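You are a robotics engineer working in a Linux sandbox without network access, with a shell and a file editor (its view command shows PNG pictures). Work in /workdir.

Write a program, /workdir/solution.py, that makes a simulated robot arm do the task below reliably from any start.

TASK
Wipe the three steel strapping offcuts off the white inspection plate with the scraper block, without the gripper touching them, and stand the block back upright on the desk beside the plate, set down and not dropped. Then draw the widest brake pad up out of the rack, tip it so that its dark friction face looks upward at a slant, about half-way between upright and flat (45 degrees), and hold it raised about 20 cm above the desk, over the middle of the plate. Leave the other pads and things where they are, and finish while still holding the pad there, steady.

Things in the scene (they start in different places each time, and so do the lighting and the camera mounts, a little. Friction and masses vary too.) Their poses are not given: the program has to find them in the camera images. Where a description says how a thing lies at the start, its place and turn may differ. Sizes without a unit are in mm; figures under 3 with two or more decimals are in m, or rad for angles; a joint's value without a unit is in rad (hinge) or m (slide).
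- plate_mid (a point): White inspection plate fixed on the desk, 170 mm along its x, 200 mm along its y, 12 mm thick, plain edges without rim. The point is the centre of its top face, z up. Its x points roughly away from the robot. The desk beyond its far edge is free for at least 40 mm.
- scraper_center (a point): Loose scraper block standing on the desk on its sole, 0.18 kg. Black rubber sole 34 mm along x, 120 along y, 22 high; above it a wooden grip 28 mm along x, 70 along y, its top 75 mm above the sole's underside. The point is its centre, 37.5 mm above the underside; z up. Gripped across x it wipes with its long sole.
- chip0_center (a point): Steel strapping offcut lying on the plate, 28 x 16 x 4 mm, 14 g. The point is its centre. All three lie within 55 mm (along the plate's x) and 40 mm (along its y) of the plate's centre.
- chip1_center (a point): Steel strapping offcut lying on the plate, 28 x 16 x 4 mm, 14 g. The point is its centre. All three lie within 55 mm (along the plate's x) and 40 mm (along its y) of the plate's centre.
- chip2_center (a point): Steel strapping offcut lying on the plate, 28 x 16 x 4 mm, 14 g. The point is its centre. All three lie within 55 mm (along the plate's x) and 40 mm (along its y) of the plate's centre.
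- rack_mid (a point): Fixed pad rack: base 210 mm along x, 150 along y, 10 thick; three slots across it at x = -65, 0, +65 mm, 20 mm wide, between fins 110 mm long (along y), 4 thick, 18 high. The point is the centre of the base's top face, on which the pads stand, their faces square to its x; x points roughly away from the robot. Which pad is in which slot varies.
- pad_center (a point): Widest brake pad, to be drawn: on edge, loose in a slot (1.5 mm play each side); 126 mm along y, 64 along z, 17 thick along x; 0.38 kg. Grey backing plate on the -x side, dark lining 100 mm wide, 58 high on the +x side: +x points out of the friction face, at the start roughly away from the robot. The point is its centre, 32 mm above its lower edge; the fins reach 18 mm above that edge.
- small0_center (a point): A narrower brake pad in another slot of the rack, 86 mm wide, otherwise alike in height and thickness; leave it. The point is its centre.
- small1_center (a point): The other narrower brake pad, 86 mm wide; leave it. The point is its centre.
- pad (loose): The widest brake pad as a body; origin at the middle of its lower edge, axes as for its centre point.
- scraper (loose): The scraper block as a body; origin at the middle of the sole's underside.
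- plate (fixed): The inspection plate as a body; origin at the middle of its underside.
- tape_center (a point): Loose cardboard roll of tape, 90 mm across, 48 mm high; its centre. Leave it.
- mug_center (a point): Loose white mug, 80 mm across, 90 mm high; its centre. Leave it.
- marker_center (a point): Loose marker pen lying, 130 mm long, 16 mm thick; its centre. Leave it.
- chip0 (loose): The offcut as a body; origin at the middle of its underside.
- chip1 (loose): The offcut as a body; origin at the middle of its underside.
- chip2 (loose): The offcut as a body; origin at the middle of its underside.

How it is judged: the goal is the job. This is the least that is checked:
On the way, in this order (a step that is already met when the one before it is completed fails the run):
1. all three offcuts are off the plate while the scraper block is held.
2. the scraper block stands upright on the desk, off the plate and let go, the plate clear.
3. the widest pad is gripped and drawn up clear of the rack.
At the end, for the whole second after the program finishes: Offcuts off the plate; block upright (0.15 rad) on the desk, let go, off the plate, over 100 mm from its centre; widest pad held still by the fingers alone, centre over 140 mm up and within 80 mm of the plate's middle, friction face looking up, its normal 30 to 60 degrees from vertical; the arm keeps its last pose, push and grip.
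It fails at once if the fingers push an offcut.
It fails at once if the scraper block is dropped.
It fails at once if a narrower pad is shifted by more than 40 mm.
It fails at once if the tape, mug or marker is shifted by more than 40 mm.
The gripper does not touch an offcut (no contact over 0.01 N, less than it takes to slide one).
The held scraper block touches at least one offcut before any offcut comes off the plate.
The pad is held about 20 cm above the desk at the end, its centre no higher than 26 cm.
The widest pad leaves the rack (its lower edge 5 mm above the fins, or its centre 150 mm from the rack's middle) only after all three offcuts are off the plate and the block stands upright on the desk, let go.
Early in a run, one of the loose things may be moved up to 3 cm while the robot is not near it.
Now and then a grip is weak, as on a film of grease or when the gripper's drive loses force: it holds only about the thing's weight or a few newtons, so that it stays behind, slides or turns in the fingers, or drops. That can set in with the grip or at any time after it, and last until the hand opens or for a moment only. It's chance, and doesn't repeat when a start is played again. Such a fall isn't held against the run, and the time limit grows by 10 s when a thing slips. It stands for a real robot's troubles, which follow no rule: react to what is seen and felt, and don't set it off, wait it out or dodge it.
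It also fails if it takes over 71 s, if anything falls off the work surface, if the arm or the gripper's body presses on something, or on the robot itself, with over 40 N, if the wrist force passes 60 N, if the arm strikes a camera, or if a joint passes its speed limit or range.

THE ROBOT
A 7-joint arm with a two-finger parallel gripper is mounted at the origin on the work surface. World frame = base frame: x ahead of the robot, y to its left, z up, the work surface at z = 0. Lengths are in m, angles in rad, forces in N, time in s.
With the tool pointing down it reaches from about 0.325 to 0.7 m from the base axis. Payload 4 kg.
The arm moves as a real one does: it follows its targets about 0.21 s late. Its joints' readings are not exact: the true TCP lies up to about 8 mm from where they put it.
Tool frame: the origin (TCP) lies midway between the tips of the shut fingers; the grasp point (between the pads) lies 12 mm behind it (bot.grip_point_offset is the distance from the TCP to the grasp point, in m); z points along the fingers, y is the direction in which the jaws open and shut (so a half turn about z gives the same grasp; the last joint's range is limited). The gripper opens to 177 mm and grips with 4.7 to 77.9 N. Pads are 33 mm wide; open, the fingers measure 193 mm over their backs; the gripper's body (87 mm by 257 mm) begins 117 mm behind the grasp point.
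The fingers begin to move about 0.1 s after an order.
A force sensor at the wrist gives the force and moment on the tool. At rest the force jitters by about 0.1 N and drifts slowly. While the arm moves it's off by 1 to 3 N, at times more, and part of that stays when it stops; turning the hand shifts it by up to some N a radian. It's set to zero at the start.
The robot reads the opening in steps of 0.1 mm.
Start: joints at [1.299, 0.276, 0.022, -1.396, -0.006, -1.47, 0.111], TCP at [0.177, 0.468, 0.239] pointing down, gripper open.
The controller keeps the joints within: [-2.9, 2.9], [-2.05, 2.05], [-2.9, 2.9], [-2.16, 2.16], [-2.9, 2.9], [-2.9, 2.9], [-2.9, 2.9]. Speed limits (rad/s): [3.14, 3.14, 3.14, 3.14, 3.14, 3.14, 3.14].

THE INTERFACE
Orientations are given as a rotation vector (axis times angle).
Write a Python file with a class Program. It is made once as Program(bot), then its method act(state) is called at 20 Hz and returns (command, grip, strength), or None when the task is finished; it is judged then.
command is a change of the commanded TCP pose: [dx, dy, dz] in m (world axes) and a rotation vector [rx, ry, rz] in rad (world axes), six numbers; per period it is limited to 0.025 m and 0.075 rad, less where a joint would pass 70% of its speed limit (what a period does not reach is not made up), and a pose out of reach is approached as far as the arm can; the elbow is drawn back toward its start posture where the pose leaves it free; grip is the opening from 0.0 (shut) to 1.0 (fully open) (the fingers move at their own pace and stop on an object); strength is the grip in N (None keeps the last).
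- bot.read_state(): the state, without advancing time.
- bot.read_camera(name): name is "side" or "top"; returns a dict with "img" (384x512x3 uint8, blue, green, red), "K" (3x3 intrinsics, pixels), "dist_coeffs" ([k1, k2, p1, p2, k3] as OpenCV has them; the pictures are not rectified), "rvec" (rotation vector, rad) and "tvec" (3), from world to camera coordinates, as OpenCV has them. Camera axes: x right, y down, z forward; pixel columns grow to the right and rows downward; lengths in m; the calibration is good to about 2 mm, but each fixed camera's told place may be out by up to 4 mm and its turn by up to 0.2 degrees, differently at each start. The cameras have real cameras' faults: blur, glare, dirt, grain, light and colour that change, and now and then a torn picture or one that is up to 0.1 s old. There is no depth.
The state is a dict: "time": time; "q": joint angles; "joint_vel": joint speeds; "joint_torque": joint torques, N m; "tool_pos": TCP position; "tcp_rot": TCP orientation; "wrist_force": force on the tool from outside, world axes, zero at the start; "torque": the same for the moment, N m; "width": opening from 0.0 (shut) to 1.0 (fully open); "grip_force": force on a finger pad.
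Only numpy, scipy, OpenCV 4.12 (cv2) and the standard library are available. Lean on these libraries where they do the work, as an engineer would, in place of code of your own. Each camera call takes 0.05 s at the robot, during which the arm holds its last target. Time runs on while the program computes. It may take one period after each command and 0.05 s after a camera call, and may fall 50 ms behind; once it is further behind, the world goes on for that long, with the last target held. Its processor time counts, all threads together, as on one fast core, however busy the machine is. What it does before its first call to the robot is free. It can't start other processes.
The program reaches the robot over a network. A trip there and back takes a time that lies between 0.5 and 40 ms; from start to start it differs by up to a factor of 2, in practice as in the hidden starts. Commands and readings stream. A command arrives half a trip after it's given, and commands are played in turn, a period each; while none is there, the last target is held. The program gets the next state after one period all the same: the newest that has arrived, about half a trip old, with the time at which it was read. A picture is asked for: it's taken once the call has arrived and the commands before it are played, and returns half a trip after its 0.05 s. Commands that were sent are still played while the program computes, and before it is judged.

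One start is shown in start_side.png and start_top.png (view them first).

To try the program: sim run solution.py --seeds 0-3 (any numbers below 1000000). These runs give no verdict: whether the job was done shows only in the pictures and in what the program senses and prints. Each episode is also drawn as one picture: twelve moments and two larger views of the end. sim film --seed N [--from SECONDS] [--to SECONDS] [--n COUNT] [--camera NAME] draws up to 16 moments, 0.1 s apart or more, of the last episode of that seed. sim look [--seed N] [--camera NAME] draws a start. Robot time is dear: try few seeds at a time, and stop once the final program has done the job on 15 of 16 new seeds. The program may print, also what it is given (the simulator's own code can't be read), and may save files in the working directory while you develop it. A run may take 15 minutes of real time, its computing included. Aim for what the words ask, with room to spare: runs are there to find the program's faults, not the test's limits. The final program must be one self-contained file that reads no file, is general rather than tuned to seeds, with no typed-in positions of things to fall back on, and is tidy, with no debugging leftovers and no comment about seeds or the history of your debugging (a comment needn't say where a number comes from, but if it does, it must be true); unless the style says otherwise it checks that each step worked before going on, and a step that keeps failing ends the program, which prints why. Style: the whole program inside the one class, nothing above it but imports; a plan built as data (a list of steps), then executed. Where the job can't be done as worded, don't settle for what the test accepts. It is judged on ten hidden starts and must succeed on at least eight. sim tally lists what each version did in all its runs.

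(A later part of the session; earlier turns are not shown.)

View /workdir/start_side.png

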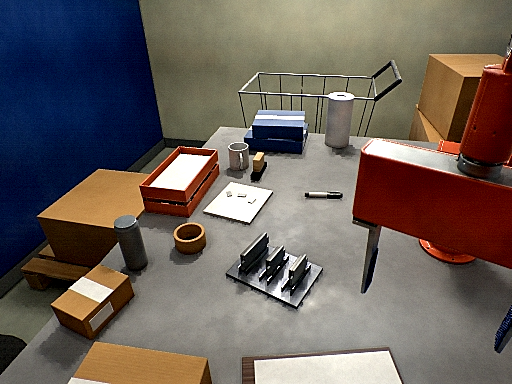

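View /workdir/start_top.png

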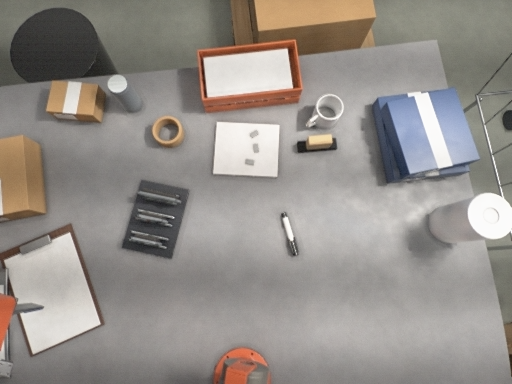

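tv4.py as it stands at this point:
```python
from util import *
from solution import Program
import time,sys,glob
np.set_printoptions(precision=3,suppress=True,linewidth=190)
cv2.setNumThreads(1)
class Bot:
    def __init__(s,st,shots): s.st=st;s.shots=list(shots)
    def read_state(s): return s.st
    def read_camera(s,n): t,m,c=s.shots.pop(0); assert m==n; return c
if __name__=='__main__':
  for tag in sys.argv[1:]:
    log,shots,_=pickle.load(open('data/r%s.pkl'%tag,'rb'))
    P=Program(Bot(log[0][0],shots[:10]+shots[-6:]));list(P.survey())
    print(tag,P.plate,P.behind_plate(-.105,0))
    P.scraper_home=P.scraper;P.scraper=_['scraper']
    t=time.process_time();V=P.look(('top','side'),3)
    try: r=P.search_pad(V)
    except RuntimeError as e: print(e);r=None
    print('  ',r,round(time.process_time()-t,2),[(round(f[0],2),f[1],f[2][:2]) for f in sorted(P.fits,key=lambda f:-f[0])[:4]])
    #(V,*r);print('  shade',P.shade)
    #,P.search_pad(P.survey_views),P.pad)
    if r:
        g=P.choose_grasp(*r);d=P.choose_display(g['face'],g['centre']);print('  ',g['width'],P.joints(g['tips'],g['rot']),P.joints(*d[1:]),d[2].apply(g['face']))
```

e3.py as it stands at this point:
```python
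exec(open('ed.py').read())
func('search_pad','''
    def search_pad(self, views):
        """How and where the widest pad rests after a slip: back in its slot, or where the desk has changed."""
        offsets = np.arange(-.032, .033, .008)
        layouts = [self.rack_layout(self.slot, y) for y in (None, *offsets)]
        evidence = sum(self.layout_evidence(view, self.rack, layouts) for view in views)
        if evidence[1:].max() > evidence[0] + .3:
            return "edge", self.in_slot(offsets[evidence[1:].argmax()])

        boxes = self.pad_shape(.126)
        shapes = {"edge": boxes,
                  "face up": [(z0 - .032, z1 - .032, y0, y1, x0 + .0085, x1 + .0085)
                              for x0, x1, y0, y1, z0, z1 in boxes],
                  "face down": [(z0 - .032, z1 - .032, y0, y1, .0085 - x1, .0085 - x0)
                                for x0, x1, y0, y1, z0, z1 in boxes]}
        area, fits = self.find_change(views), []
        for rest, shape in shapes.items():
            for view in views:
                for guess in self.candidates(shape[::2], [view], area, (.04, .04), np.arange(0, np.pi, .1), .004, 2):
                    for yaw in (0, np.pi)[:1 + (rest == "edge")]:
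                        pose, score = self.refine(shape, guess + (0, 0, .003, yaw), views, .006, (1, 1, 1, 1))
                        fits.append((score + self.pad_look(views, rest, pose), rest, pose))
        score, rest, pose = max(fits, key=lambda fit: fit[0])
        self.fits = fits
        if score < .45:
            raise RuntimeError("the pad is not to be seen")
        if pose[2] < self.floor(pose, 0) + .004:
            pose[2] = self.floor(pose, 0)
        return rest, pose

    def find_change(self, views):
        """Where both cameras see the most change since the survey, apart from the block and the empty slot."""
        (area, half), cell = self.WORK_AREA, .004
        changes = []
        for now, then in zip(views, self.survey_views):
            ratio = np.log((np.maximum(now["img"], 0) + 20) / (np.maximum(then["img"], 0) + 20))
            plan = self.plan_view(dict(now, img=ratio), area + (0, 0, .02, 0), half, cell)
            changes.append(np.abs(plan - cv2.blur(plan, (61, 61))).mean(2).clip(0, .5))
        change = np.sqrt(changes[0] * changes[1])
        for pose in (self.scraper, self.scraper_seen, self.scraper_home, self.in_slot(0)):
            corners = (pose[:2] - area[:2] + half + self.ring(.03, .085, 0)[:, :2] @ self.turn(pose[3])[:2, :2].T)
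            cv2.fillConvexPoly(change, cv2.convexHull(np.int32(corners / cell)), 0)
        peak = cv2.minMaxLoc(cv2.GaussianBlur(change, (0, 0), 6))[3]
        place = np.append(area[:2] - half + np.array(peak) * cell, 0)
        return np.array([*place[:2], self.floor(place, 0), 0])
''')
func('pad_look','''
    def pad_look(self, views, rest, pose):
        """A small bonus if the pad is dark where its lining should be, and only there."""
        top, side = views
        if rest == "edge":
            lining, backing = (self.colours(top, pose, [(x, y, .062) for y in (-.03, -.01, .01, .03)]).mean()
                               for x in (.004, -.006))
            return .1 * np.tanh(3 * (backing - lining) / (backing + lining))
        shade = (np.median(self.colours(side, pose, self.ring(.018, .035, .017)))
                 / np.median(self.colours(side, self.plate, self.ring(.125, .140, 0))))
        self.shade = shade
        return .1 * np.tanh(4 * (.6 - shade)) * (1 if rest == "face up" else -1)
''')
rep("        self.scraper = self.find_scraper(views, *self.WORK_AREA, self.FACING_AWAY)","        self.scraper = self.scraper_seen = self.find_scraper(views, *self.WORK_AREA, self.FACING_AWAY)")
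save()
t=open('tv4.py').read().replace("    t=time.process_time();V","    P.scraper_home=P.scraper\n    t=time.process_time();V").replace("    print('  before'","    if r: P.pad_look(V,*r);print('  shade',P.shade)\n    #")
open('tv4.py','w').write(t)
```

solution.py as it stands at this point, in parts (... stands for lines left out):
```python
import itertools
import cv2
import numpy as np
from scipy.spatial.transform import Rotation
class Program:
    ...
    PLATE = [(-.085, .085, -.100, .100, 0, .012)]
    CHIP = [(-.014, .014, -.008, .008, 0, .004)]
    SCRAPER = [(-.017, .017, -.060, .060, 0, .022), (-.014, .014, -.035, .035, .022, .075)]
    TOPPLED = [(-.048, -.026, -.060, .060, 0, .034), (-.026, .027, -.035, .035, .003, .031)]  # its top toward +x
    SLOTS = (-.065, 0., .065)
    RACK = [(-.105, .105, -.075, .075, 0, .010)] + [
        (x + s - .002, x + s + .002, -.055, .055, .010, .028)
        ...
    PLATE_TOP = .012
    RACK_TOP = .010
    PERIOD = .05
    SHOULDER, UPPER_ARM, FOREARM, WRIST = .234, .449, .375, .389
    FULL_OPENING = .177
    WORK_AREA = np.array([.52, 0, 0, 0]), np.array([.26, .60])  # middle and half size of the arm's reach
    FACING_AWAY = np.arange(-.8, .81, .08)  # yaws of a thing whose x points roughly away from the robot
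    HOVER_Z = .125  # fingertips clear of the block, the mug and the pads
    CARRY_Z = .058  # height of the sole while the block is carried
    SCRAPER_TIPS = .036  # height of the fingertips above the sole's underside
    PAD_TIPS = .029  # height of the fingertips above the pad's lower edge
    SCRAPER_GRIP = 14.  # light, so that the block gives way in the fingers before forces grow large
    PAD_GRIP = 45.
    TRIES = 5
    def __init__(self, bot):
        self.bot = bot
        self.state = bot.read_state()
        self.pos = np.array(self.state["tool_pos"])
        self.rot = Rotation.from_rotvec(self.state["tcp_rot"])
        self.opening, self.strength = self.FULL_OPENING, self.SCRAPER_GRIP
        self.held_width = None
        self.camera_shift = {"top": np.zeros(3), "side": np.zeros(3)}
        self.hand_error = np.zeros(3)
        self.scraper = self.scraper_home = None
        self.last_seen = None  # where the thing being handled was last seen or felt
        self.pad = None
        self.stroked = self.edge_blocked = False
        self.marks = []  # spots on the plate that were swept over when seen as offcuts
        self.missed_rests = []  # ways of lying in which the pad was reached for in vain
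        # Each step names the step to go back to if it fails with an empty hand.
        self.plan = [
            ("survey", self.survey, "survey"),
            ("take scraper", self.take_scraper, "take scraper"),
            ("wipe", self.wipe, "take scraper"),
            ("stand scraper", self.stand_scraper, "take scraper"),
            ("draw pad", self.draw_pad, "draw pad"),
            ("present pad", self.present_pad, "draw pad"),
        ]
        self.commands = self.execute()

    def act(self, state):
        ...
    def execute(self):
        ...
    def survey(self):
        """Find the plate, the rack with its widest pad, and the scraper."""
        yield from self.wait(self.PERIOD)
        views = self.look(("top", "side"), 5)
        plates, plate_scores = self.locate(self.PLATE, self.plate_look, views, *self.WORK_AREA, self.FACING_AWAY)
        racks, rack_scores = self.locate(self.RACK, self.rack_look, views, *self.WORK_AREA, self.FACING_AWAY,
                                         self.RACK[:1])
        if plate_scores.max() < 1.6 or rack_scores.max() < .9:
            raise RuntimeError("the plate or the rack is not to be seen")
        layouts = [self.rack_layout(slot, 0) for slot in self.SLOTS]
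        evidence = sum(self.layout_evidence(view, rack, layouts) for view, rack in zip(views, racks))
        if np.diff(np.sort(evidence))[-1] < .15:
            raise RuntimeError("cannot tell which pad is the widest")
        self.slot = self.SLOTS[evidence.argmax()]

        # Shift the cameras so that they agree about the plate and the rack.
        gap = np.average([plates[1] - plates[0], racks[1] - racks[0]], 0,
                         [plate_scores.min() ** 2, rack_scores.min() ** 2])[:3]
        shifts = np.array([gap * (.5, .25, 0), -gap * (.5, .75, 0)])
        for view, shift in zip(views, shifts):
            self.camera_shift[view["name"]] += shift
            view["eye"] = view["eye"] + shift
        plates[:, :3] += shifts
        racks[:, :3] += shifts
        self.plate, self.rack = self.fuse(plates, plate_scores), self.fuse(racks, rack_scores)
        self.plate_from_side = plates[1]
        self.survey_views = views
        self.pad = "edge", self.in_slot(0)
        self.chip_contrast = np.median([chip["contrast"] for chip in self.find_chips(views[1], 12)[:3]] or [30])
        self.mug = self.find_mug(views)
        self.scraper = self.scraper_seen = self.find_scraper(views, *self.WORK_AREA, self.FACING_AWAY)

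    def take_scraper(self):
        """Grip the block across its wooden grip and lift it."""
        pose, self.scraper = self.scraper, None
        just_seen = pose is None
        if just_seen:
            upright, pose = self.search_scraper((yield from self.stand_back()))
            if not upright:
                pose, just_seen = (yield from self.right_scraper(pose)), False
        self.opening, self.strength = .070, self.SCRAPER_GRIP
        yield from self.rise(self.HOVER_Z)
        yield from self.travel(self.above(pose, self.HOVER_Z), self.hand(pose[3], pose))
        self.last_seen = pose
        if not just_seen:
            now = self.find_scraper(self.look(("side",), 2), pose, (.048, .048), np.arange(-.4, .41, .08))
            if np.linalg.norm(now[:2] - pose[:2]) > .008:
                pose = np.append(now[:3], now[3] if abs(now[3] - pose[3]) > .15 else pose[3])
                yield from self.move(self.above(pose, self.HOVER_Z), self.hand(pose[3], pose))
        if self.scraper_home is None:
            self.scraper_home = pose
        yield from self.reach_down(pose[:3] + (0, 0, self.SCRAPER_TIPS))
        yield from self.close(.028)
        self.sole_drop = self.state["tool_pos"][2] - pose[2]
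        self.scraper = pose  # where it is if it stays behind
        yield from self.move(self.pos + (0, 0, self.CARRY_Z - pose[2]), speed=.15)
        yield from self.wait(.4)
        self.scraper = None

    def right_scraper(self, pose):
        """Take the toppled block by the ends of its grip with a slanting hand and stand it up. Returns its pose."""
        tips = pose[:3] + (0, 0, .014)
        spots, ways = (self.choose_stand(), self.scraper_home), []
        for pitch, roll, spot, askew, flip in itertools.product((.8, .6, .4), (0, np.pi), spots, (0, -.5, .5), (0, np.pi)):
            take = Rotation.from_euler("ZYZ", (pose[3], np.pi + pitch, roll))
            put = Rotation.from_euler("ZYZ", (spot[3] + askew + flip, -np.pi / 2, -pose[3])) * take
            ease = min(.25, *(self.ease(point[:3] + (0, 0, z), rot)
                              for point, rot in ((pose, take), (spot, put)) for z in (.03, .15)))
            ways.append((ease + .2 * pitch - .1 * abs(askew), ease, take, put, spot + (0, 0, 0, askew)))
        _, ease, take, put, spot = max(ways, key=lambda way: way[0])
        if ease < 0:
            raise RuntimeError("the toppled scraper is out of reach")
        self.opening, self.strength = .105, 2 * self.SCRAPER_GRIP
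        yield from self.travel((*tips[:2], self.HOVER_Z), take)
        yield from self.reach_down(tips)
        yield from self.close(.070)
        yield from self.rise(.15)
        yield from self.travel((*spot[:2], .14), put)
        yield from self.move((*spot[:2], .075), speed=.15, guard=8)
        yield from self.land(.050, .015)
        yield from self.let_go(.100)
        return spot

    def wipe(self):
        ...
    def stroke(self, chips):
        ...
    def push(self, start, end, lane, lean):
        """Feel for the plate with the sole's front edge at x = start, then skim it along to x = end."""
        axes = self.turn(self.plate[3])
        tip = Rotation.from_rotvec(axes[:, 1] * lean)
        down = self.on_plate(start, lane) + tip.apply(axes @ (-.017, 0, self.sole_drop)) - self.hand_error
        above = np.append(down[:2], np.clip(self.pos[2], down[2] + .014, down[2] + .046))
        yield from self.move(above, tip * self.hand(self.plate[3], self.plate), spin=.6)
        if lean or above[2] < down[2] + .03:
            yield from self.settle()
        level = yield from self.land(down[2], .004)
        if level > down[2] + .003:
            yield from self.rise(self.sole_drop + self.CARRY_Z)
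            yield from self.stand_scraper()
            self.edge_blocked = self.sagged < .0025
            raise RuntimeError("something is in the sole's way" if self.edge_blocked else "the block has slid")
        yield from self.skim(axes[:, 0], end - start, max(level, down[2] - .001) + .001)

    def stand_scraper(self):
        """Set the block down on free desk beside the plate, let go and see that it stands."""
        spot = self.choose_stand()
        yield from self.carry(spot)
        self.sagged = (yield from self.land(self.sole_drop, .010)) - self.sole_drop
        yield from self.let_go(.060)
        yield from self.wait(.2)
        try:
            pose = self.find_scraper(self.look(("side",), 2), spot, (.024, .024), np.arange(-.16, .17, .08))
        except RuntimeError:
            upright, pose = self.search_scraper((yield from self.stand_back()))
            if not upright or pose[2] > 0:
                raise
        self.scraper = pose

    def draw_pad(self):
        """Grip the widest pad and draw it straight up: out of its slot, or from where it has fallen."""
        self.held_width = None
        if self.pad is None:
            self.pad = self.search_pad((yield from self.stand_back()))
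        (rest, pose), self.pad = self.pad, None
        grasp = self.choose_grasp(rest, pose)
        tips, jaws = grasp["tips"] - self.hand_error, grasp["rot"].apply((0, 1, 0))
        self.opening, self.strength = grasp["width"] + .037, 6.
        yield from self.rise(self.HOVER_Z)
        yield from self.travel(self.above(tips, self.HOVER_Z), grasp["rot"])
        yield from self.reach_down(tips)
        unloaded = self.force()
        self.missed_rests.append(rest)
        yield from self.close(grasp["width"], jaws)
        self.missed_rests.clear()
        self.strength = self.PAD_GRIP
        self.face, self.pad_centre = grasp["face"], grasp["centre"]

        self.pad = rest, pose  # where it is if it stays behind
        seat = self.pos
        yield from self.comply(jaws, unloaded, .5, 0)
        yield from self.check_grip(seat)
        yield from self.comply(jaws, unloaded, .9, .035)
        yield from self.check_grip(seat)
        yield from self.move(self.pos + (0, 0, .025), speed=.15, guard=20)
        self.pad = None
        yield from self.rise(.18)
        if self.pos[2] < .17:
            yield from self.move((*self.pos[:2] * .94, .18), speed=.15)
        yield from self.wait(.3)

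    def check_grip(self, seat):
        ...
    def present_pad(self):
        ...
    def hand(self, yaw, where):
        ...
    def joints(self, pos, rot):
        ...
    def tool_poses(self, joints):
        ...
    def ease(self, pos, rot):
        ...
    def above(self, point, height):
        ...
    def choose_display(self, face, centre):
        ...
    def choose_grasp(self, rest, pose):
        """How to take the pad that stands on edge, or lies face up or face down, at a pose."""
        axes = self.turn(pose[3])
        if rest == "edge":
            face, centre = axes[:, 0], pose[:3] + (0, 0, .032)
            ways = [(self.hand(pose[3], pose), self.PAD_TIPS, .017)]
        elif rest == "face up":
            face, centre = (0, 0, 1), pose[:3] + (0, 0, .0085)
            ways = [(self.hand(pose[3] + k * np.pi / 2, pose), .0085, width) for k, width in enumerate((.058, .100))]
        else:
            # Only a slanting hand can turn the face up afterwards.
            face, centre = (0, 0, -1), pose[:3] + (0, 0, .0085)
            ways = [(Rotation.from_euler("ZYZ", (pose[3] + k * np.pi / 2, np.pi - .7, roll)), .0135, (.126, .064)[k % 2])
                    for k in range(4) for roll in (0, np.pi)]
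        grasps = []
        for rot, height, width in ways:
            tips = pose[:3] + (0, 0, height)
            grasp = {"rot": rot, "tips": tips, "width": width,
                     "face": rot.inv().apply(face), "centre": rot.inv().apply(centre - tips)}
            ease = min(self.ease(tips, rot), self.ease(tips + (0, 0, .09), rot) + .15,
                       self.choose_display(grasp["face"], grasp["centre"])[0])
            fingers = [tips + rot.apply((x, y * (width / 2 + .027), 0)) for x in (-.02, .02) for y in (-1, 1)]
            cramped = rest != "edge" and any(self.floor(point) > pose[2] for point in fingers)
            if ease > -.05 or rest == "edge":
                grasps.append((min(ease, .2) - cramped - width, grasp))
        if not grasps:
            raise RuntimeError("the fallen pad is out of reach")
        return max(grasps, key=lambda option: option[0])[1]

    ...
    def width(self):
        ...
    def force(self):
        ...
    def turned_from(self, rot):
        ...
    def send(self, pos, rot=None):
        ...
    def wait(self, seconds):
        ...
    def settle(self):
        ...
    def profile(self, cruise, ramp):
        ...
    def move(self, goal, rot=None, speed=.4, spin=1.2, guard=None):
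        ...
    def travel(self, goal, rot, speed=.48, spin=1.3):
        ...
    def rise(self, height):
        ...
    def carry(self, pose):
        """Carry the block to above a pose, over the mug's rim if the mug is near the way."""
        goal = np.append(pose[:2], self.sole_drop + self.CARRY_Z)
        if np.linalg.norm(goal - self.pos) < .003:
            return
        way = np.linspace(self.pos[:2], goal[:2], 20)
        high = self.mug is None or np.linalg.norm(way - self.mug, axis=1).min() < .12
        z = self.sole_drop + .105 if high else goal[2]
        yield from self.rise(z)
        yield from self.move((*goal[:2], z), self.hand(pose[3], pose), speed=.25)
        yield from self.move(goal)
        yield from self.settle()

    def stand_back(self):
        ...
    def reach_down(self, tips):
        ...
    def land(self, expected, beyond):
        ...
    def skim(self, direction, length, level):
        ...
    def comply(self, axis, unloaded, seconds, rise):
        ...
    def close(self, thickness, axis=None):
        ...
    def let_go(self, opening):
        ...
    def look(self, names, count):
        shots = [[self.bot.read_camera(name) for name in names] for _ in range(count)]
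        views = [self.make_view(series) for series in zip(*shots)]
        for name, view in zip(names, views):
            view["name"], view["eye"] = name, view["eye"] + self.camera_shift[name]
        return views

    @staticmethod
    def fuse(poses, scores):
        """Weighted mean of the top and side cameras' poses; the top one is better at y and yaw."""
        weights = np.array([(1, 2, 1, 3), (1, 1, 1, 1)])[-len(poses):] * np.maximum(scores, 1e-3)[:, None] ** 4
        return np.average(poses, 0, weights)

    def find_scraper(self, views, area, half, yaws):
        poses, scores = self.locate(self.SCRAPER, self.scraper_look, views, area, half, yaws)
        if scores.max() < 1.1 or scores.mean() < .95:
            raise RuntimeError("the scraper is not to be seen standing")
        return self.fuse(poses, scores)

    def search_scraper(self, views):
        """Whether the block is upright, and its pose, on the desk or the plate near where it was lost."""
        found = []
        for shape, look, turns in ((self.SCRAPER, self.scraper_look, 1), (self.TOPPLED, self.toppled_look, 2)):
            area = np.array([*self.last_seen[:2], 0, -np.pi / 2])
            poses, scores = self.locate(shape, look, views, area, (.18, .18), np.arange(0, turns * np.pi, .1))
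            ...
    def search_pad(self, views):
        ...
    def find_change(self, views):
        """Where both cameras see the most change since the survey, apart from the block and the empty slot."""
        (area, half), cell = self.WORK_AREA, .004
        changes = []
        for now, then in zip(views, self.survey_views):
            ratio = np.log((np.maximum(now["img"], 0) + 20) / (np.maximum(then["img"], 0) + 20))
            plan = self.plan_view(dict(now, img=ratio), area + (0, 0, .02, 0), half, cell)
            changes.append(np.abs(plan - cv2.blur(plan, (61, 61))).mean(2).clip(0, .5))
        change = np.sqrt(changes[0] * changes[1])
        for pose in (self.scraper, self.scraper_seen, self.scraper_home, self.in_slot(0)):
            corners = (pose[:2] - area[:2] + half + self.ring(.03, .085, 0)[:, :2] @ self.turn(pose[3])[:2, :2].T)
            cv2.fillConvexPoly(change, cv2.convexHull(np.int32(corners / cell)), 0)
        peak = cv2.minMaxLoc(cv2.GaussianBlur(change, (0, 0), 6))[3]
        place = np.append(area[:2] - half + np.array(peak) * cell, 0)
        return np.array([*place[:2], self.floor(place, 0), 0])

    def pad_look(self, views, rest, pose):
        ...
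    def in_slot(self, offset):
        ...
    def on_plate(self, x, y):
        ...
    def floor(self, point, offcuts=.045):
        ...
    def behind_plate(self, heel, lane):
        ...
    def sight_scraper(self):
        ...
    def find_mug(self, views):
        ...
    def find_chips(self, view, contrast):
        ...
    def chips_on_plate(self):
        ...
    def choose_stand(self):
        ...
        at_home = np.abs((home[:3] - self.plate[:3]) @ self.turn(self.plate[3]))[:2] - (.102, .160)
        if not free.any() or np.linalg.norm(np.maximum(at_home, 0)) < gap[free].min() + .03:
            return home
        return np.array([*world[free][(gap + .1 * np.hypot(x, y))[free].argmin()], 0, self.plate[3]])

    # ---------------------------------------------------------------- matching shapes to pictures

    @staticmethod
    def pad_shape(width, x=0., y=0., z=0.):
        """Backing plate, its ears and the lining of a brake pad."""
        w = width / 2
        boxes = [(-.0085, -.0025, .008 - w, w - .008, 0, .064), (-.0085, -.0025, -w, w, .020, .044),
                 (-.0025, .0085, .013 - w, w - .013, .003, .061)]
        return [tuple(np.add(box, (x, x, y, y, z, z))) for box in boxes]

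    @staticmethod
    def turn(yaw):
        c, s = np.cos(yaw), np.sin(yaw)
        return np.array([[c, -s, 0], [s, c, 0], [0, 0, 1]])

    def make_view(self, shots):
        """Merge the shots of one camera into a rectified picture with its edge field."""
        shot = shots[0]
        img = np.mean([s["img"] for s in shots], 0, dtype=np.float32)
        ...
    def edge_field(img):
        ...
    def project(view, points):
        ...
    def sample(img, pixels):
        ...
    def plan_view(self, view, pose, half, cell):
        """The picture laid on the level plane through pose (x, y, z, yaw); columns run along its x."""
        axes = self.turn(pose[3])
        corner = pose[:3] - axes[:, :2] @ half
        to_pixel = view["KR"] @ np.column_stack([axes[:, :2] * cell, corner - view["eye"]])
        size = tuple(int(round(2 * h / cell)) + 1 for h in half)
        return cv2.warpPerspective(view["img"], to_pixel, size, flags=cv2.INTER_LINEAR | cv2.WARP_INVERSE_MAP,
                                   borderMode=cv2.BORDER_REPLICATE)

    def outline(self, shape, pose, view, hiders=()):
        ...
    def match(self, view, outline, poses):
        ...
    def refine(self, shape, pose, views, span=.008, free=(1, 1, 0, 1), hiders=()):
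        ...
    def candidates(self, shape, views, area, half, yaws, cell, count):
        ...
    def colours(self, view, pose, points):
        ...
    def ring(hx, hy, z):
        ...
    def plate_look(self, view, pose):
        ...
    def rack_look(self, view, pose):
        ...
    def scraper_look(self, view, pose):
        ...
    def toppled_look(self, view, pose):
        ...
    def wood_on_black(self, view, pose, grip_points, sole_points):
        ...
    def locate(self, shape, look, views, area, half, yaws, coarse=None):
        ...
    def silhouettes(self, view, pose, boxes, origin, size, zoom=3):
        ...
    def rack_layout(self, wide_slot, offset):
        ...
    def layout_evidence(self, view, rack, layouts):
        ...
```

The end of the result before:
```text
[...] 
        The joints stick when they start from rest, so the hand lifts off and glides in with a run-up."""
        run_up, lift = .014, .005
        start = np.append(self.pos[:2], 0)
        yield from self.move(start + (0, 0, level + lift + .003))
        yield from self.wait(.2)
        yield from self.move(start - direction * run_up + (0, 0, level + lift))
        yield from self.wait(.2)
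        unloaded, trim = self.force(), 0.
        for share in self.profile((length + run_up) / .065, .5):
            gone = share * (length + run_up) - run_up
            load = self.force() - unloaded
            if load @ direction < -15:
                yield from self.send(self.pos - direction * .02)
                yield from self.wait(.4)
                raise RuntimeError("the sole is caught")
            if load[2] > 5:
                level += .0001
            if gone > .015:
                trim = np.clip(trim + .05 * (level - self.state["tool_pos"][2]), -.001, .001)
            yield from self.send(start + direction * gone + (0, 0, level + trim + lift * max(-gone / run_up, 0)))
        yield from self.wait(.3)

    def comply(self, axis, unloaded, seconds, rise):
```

```bash
cd /workdir; cat > e8.py <<'E'
exec(open('ed.py').read())
func('hand','''
    @staticmethod
    def slanted(heading, pitch, roll):
        """The hand pitched from pointing down toward a heading; at roll 0 its jaws lie level, across the heading."""
        return Rotation.from_euler("ZYZ", (heading, np.pi - pitch, roll))

    def hand(self, yaw, where, limit=2.8):
        """The hand pointing down with its jaws along yaw: the nearer way round that the last joint allows there."""
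        ways = [self.slanted(yaw + side, 0, 0) for side in (np.pi / 2, -np.pi / 2)]
        return min(ways, key=lambda rot: (abs(self.joints(self.above(where, .10), rot)[5]) > limit,
                                          (rot * self.rot.inv()).magnitude()))
''')
rep('''        yield from self.travel(self.above(pose, self.HOVER_Z), self.hand(pose[3], pose))
        self.last_seen''','''        yield from self.travel(self.above(pose, self.HOVER_Z), self.hand(pose[3], pose, 2.6))
        self.last_seen''')
rep("                yield from self.move(self.above(pose,","                yield from self.travel(self.above(pose,")
rep('''        if self.scraper_home is None:
            self.scraper_home = pose
''','''        if self.sole_drop is None:
            self.scraper_home = pose
''')
rep("self.scraper = self.scraper_seen = self.find_scraper(views, *self.WORK_AREA, self.FACING_AWAY)","self.scraper = self.find_scraper(views, *self.WORK_AREA, self.FACING_AWAY)\n        self.scraper_home = self.scraper_surveyed = self.scraper")
rep("self.scraper_seen","self.scraper_surveyed")
rep('''        self.scraper = self.scraper_home = None
        self.last_seen = None  # where the thing being handled was last seen or felt
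        self.pad = None
''','''        self.scraper = self.pad = None  # where they rest, while that is known
        self.last_seen = None  # where the thing being handled was last seen or felt
        self.sole_drop = None  # how far the held block's underside is below the fingertips
''')
rep('''        spots, ways = (self.choose_stand(), self.scraper_home), []
        for pitch, roll, spot, askew, flip in itertools.product((.8, .6, .4), (0, np.pi), spots, (0, -.5, .5), (0, np.pi)):
            take = Rotation.from_euler("ZYZ", (pose[3], np.pi + pitch, roll))
''','''        spots, ways = (self.choose_stand(), self.scraper_home), []
        choices = itertools.product((.8, .6, .4), (0, np.pi), spots, (0, -.5, .5), (0, np.pi))
        for pitch, roll, spot, askew, flip in choices:
            take = self.slanted(pose[3], -pitch, roll)
''')
i=s.index('        axes = self.turn(pose[3])\n        if rest == "edge"');j=s.index("        if not grasps:")
s=s[:i]+'''        rolls = 0, np.pi
        if rest == "edge":
            face, centre = self.turn(pose[3])[:, 0], pose[:3] + (0, 0, .032)
            ways = [(self.slanted(pose[3] + np.pi / 2, 0, roll), self.PAD_TIPS, .017) for roll in rolls]
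        elif rest == "face up":
            face, centre = (0, 0, 1), pose[:3] + (0, 0, .0085)
            ways = [(self.slanted(pose[3] + k * np.pi / 2, 0, 0), .0085, (.100, .058)[k % 2]) for k in range(4)]
        else:
            # Only a slanting hand can turn the face up afterwards.
            face, centre = (0, 0, -1), pose[:3] + (0, 0, .0085)
            ways = [(self.slanted(pose[3] + k * np.pi / 2, .7, roll), .0135, (.126, .064)[k % 2])
                    for k in range(4) for roll in rolls]
        grasps = []
        for rot, height, width in ways:
            tips = pose[:3] + (0, 0, height)
            grasp = {"rot": rot, "tips": tips, "width": width,
                     "face": rot.inv().apply(face), "centre": rot.inv().apply(centre - tips)}
            display = self.choose_display(grasp["face"], grasp["centre"])[0]
            ease = min(self.ease(tips, rot), self.ease(tips + (0, 0, .07), rot) + .15, display)
            fingers = [tips + rot.apply((x, y * (width / 2 + .027), 0)) for x in (-.02, .02) for y in (-1, 1)]
            cramped = rest != "edge" and any(self.floor(point) > pose[2] for point in fingers)
            if ease > -.05 or rest == "edge":
                grasps.append((min(ease, .2) + .1 * display - cramped - width, grasp))
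'''+s[j:]
rep('''        yield from self.rise(z)
        yield from self.move((*goal[:2], z), self.hand(pose[3], pose), speed=.25)
''','''        if self.pos[2] < z - .002:
            yield from self.rise(z)
            yield from self.wait(.25)
        rot = self.hand(pose[3], pose)
        go = self.move if (rot * self.rot.inv()).magnitude() <= np.pi / 2 else self.travel
        yield from go((*goal[:2], z), rot, speed=.25)
''')
rep('''        self.sagged = (yield''','''        self.sag = (yield''');rep("self.sagged <","self.sag <")
rep('''        if level > down[2] + .003:
''','''        if level > down[2] + .003:
            # If it also meets the bare desk too early, it has slid in the fingers.
''')
rep('''        if self.pos[2] < .17:
''','''        if self.pos[2] < .17:  # at the end of the arm's reach, go on up while drawing in
''')
save()
E
python3 e8.py; cat > tk.py <<'E'
from tv4 import *
from scipy.spatial.transform import Rotation
d=load(0);P=Program(Bot(d['state'],[]));rng=np.random.default_rng(0)
print(P.hand(.2,np.array([.5,0,0])).as_matrix(),P.joints(P.pos,P.rot))
lo=[];lo2=[];sides=[];me=[]
for k in range(200):
    a=np.array([rng.uniform(.37,.62),rng.uniform(-.45,.1),.125]);r,az=rng.uniform(.38,.76),rng.uniform(.2,.7)
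    b=np.array([r*np.cos(az),r*np.sin(az),.01,rng.uniform(-.6,.6)])
    r,az=rng.uniform(.48,.66),rng.uniform(-.4,.15);P.plate=np.array([r*np.cos(az),r*np.sin(az),0,0])
    P.rack=b;g=P.choose_grasp('edge',b);e,goal,rot=P.choose_display(g['face'],g['centre']);sides.append((round(g['face'][1]),round(P.joints(goal,rot)[3])));me.append(e)
    h=P.above(b,.125)
    lo.append(P.tool_poses(np.linspace(P.joints(a,P.hand(0,a)),P.joints(h,g['rot']),21))[0][:,2].min())
    t=P.above(b,.18)
    if t[2]<.17: t=np.array([*t[:2]*.94,.18])
    lo2.append(P.tool_poses(np.linspace(P.joints(t,g['rot']),P.joints(goal,rot),21))[0][:,2].min())
print(min(lo),np.percentile(lo,10),min(lo2),np.percentile(lo2,10),set(sides),min(me),rot.apply(g['face']))
E
python3 tk.py; awk 'length>120{print FNR": "length}' solution.py; python3 -m pyflakes solution.py; sed -n '525,800p' solution.py
```

```text
[[-0.199  0.98   0.   ]
 [ 0.98   0.199 -0.   ]
 [-0.    -0.    -1.   ]] [ 1.214  0.291  1.384  0.003  1.47  -0.   ]
0.11546570521406638 0.1249999999999998 0.16066894253523376 0.1611859442906374 {(1, -1)} 0.35 [ 0.347 -0.616  0.707]
            if load[2] > 5:
                level += .0001
            if gone > .015:
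                trim = np.clip(trim + .05 * (level - self.state["tool_pos"][2]), -.001, .001)
            yield from self.send(start + direction * gone + (0, 0, level + trim + lift * max(-gone / run_up, 0)))
        yield from self.wait(.3)

    def comply(self, axis, unloaded, seconds, rise):
        """Rise at a given speed while giving way to side forces along an axis."""
        for _ in range(round(seconds / self.PERIOD)):
            side = (self.force() - unloaded) @ axis
            give = np.clip(2e-5 * (side - np.clip(side, -1.5, 1.5)), -4e-4, 4e-4)
            yield from self.send(self.pos + give * axis + (0, 0, rise * self.PERIOD))

    def close(self, thickness, axis=None):
        """Shut the fingers on a thing, centring the hand on it if it cannot move along the axis."""
        unloaded = self.force()
        self.opening = 0.
        yield from self.wait(.3)
        for _ in range(40):
            before = self.width()
            yield from self.wait(.1)
            if abs(self.width() - before) > .0003:
                continue
            extra = self.width() - thickness
            if axis is None or extra < .003 + .1 * thickness:
                break
            yield from self.move(self.pos + axis * np.sign((self.force() - unloaded) @ axis) * min(extra / 2, .004))
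            yield from self.wait(.3)
        if not -.004 < self.width() - thickness < .004 + .1 * thickness:
            raise RuntimeError(f"the fingers shut to {self.width() * 1000:.0f} mm")
        self.held_width = self.width()

    def let_go(self, opening):
        self.held_width, self.opening = None, opening
        yield from self.wait(.45)
        yield from self.rise(self.HOVER_Z)

    # ---------------------------------------------------------------- finding things

    def look(self, names, count):
        shots = [[self.bot.read_camera(name) for name in names] for _ in range(count)]
        views = [self.make_view(series) for series in zip(*shots)]
        for name, view in zip(names, views):
            view["name"], view["eye"] = name, view["eye"] + self.camera_shift[name]
        return views

    @staticmethod
    def fuse(poses, scores):
        """Weighted mean of the top and side cameras' poses; the top one is better at y and yaw."""
        weights = np.array([(1, 2, 1, 3), (1, 1, 1, 1)])[-len(poses):] * np.maximum(scores, 1e-3)[:, None] ** 4
        return np.average(poses, 0, weights)

    def find_scraper(self, views, area, half, yaws):
        poses, scores = self.locate(self.SCRAPER, self.scraper_look, views, area, half, yaws)
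        if scores.max() < 1.1 or scores.mean() < .95:
            raise RuntimeError("the scraper is not to be seen standing")
        return self.fuse(poses, scores)

    def search_scraper(self, views):
        """Whether the block is upright, and its pose, on the desk or the plate near where it was lost."""
        found = []
        for shape, look, turns in ((self.SCRAPER, self.scraper_look, 1), (self.TOPPLED, self.toppled_look, 2)):
            area = np.array([*self.last_seen[:2], 0, -np.pi / 2])
            poses, scores = self.locate(shape, look, views, area, (.18, .18), np.arange(0, turns * np.pi, .1))
            if self.floor(poses[0], 0) == self.PLATE_TOP:
                poses, scores = self.locate(shape, look, views, poses[0] + (0, 0, self.PLATE_TOP, 0), (.024, .024),
                                            np.arange(-.2, .21, .1))
            found.append((scores.mean(), shape is self.SCRAPER, self.fuse(poses, scores)))
        score, upright, pose = max(found, key=lambda fit: fit[0])
        if score < 1.:
            raise RuntimeError("the scraper is not to be seen")
        return upright, pose

    def search_pad(self, views):
        """How and where the widest pad rests after a slip: back in its slot, or where the desk has changed."""
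        offsets = np.arange(-.032, .033, .008)
        layouts = [self.rack_layout(self.slot, y) for y in (None, *offsets)]
        evidence = sum(self.layout_evidence(view, self.rack, layouts) for view in views)
        if evidence[1:].max() > evidence[0] + .3:
            return "edge", self.in_slot(offsets[evidence[1:].argmax()])

        boxes = self.pad_shape(.126)
        shapes = {"edge": boxes,
                  "face up": [(z0 - .032, z1 - .032, y0, y1, x0 + .0085, x1 + .0085)
                              for x0, x1, y0, y1, z0, z1 in boxes],
                  "face down": [(z0 - .032, z1 - .032, y0, y1, .0085 - x1, .0085 - x0)
                                for x0, x1, y0, y1, z0, z1 in boxes]}
        area, fits = self.find_change(views), []
        for rest, shape in shapes.items():
            for view in views:
                for guess in self.candidates(shape[::2], [view], area, (.04, .04), np.arange(0, np.pi, .1), .004, 2):
                    for yaw in (0, np.pi)[:1 + (rest == "edge")]:
                        pose, _ = self.refine(shape, guess + (0, 0, .003, yaw), views, .006, (1, 1, 1, 1))
                        score = min(self.match(v, self.outline(shape, pose, v), pose[None])[0] for v in views)
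                        score += self.pad_look(views, rest, pose) - .15 * self.missed_rests.count(rest)
                        fits.append((score, rest, pose))
        score, rest, pose = max(fits, key=lambda fit: fit[0])
        if score < .2:
            raise RuntimeError("the pad is not to be seen")
        if pose[2] < self.floor(pose, 0) + .004:
            pose[2] = self.floor(pose, 0)
        return rest, pose

    def find_change(self, views):
        """Where both cameras see the most change since the survey, apart from the block and the empty slot."""
        (area, half), cell = self.WORK_AREA, .004
        changes = []
        for now, then in zip(views, self.survey_views):
            ratio = np.log((np.maximum(now["img"], 0) + 20) / (np.maximum(then["img"], 0) + 20))
            plan = self.plan_view(dict(now, img=ratio), area + (0, 0, .02, 0), half, cell)
            changes.append(np.abs(plan - cv2.blur(plan, (61, 61))).mean(2).clip(0, .5))
        change = np.sqrt(changes[0] * changes[1])
        for pose in (self.scraper, self.scraper_surveyed, self.scraper_home, self.in_slot(0)):
            corners = (pose[:2] - area[:2] + half + self.ring(.03, .085, 0)[:, :2] @ self.turn(pose[3])[:2, :2].T)
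            cv2.fillConvexPoly(change, cv2.convexHull(np.int32(corners / cell)), 0)
        peak = cv2.minMaxLoc(cv2.GaussianBlur(change, (0, 0), 6))[3]
        place = np.append(area[:2] - half + np.array(peak) * cell, 0)
        return np.array([*place[:2], self.floor(place, 0), 0])

    def pad_look(self, views, rest, pose):
        """A small bonus if the pad is dark where its lining should be; a fallen pad seldom stays on edge."""
        top, side = views
        if rest == "edge":
            lining, backing = (self.colours(top, pose, [(x, y, .062) for y in (-.03, -.01, .01, .03)]).mean()
                               for x in (.004, -.006))
            return .1 * np.tanh(3 * (backing - lining) / (backing + lining)) - .15
        shade = (np.median(self.colours(side, pose, self.ring(.018, .035, .017)))
                 / np.median(self.colours(side, self.plate, self.ring(.125, .140, 0))))
        return .1 * np.tanh(4 * (.68 - shade)) * (1 if rest == "face up" else -1)

    def in_slot(self, offset):
        return self.rack + np.append(self.turn(self.rack[3]) @ (self.slot, offset, self.RACK_TOP), 0)

    def on_plate(self, x, y):
        return self.plate[:3] + self.turn(self.plate[3]) @ (x, y, self.PLATE_TOP)

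    def floor(self, point, offcuts=.045):
        """Height of what is under a point; the strip the offcuts were pushed onto counts as plate."""
        x, y, _ = (point[:3] - self.plate[:3]) @ self.turn(self.plate[3])
        if -.085 < x < .085 + offcuts and abs(y) < .100:
            return self.PLATE_TOP
        x, y, _ = (point[:3] - self.rack[:3]) @ self.turn(self.rack[3])
        return self.RACK_TOP if abs(x) < .105 and abs(y) < .075 else 0.

    def behind_plate(self, heel, lane):
        """Whether both cameras saw something lying where the sole's heel overhangs the plate's near edge."""
        x = min(heel - .006, -.096)
        steps = []
        for view in self.survey_views:
            strip = np.array([(x + dx, lane + y, .008) for y in np.arange(-.072, .073, .004) for dx in (-.002, .002)])
            grey = self.colours(view, self.plate, strip).reshape(-1, 6).mean(1)
            steps.append(np.abs(grey[4:] - grey[:-4]).max() / np.median(grey))
        return min(steps) > .15

    def sight_scraper(self):
        """Measure how far the held block is from where the joints put it, along the plate's x."""
        view, = self.look(("side",), 2)
        told = np.append(self.state["tool_pos"] - (0, 0, self.sole_drop), self.plate[3])
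        fingers = [(x - .004, x + .004, -.0165, .0165, self.SCRAPER_TIPS, .15) for x in (-.018, .018)]
        seen, score = self.refine(self.SCRAPER, told, [view], .010, (1, .4, 0, 0), fingers)
        if score > .5:
            across = self.turn(self.plate[3])[:, 0]
            self.hand_error = across * ((seen - told - self.plate_from_side + self.plate)[:3] @ across)

    def find_mug(self, views):
        """Where the mug's rim is, if it can be made out."""
        area, half = self.WORK_AREA[0] + (0, 0, .090, 0), self.WORK_AREA[1] + (.09, 0)
        field = sum(self.edge_field(self.plan_view(view, area, half, .004)) for view in views)
        field = cv2.GaussianBlur(field, (0, 0), .8)
        y, x = np.mgrid[-12:13, -12:13]
        rim, angle = np.exp(-((np.hypot(x, y) - .0385 / .004) / .8) ** 2), 2 * np.arctan2(y, x)
        stencil = np.float32(np.dstack([rim * np.cos(angle), rim * np.sin(angle)]) / rim.sum())
        _, score, _, at = cv2.minMaxLoc(cv2.matchTemplate(field, stencil, cv2.TM_CCORR))
        return area[:2] - half + (np.array(at) + 12) * .004 if score > .8 else None

    def find_chips(self, view, contrast):
        """Small things that stand out on the plate, the plainest first, in the plate's frame."""
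        half, cell = np.array([.079, .090]), .002
        plan = self.plan_view(view, self.plate_from_side + (0, 0, self.PLATE_TOP + .001, 0), half, cell)
        grey = np.uint8(np.clip(plan.mean(2), 0, 255))
        ground = cv2.medianBlur(cv2.copyMakeBorder(grey, 15, 15, 15, 15, cv2.BORDER_REFLECT), 29)[15:-15, 15:-15]
        odd = cv2.GaussianBlur(np.float32(cv2.absdiff(grey, ground)) * 200 / np.median(grey), (0, 0), 1.2)
        hidden = np.zeros_like(grey)
        axes = self.turn(self.plate[3])
        for slot in self.SLOTS:
            corners = np.array(list(itertools.product((slot - .014, slot + .014), (-.068, .068), (0, .080))))
            rays = self.rack[:3] + corners @ self.turn(self.rack[3]).T - view["eye"]
            cast = view["eye"] + rays * (self.PLATE_TOP - view["eye"][2]) / rays[:, 2:]
            cells = ((cast - self.plate_from_side[:3]) @ axes)[:, :2] + half
            cv2.fillConvexPoly(hidden, cv2.convexHull(np.int32(cells / cell)), 1)
        count, labels, stats, middles = cv2.connectedComponentsWithStats(np.uint8((odd > contrast) & (hidden == 0)))
        chips = []
        for k in range(1, count):
            left, top, wide, high, area = stats[k]
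            if area * cell ** 2 < 120e-6 or min(wide, high) * cell < .007:
                continue
            at = middles[k] * cell - half
            # What reaches in from the plate's rim is a shadow, unless it has an offcut's outline.
            if 0 in (left, top, grey.shape[1] - left - wide, grey.shape[0] - top - high):
                place = self.plate_from_side[:3] + axes @ (*at, self.PLATE_TOP)
                fits = [self.refine(self.CHIP, (*place, yaw), [view], .004) for yaw in np.arange(6) * np.pi / 6]
                if max(score for _, score in fits) < .75:
                    continue
            chips.append({"at": at, "rear": left * cell - half[0], "contrast": odd[labels == k].max()})
        return sorted(chips, key=lambda chip: -chip["contrast"])

    def chips_on_plate(self):
        """The offcuts now on the plate. A spot that the sole has swept over without moving it is not one."""
        chips = self.find_chips(*self.look(("side",), 2), max(12, .35 * self.chip_contrast))
        return [chip for chip in chips if all(np.linalg.norm(chip["at"] - mark) > .005 for mark in self.marks)]

    def choose_stand(self):
        """The nearest bare patch of desk beside the plate, or else the place the block came from."""
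        half, cell = np.array([.36, .36]), .004
        clutter = 0
        for view in self.survey_views:
            plan = cv2.GaussianBlur(self.plan_view(view, self.plate, half, cell), (0, 0), 1)
            slope = np.hypot(cv2.Sobel(plan, -1, 1, 0), cv2.Sobel(plan, -1, 0, 1)).max(2) / 8
            clutter = clutter | np.uint8(slope > max(4, 6 * np.median(slope)))
        room = np.array([.050, .090])
        crowded = cv2.dilate(clutter, np.ones((2 * int(room[1] / cell) + 1, 2 * int(room[0] / cell) + 1)))
        y, x = np.mgrid[:crowded.shape[0], :crowded.shape[1]] * cell - half[0]
        world = self.plate[:2] + np.dstack([x, y]) @ self.turn(self.plate[3])[:2, :2].T
        reach = np.linalg.norm(world, axis=2)
        gap = np.hypot(np.maximum(np.abs(x) - .085 - .017, 0), np.maximum(np.abs(y) - .100 - .060, 0))
        free = ((crowded == 0) & (gap > .035) & (x < .05) & (y < .05) & (reach > .375) & (reach < .68)
                & (np.linalg.norm(world - self.rack[:2], axis=2) > .23))
        home = self.scraper_home
        at_home = np.abs((home[:3] - self.plate[:3]) @ self.turn(self.plate[3]))[:2] - (.102, .160)
        if not free.any() or np.linalg.norm(np.maximum(at_home, 0)) < gap[free].min() + .03:
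            return home
        return np.array([*world[free][(gap + .1 * np.hypot(x, y))[free].argmin()], 0, self.plate[3]])

    # ---------------------------------------------------------------- matching shapes to pictures

    @staticmethod
    def pad_shape(width, x=0., y=0., z=0.):
        """Backing plate, its ears and the lining of a brake pad."""
        w = width / 2
        boxes = [(-.0085, -.0025, .008 - w, w - .008, 0, .064), (-.0085, -.0025, -w, w, .020, .044),
                 (-.0025, .0085, .013 - w, w - .013, .003, .061)]
        return [tuple(np.add(box, (x, x, y, y, z, z))) for box in boxes]

    @staticmethod
    def turn(yaw):
        c, s = np.cos(yaw), np.sin(yaw)
        return np.array([[c, -s, 0], [s, c, 0], [0, 0, 1]])

    def make_view(self, shots):
        """Merge the shots of one camera into a rectified picture with its edge field."""
        shot = shots[0]
        img = np.mean([s["img"] for s in shots], 0, dtype=np.float32)
        maps = cv2.initUndistortRectifyMap(shot["K"], shot["dist_coeffs"], None, shot["K"],
                                           img.shape[1::-1], cv2.CV_32FC1)
        img = cv2.remap(img, *maps, cv2.INTER_CUBIC, borderMode=cv2.BORDER_REPLICATE)
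        rot = cv2.Rodrigues(shot["rvec"])[0]
        return {"img": img, "edges": self.edge_field(img), "KR": shot["K"] @ rot, "eye": -rot.T @ shot["tvec"]}

    @staticmethod
    def edge_field(img):
        """Gradients as doubled-angle vectors, scaled by the contrast around them."""
        smooth = cv2.GaussianBlur(img, (0, 0), .6)
        gx, gy = cv2.Scharr(smooth, -1, 1, 0, scale=1 / 32), cv2.Scharr(smooth, -1, 0, 1, scale=1 / 32)
        xx, yy, xy = (cv2.transform(a, np.full((1, 3), 1 / 3)) for a in (gx * gx, gy * gy, gx * gy))
        energy = xx + yy + 1e-6
        floor = 6 * np.percentile(energy[::4, ::4], 35) + 1.
        scale = np.sqrt(energy * (cv2.GaussianBlur(energy, (0, 0), 2.5) + floor))
        return np.dstack([(xx - yy) / scale, 2 * xy / scale])

    @staticmethod
    def project(view, points):
        p = (points - view["eye"]) @ view["KR"].T
        return p[..., :2] / p[..., 2:]

    @staticmethod
```

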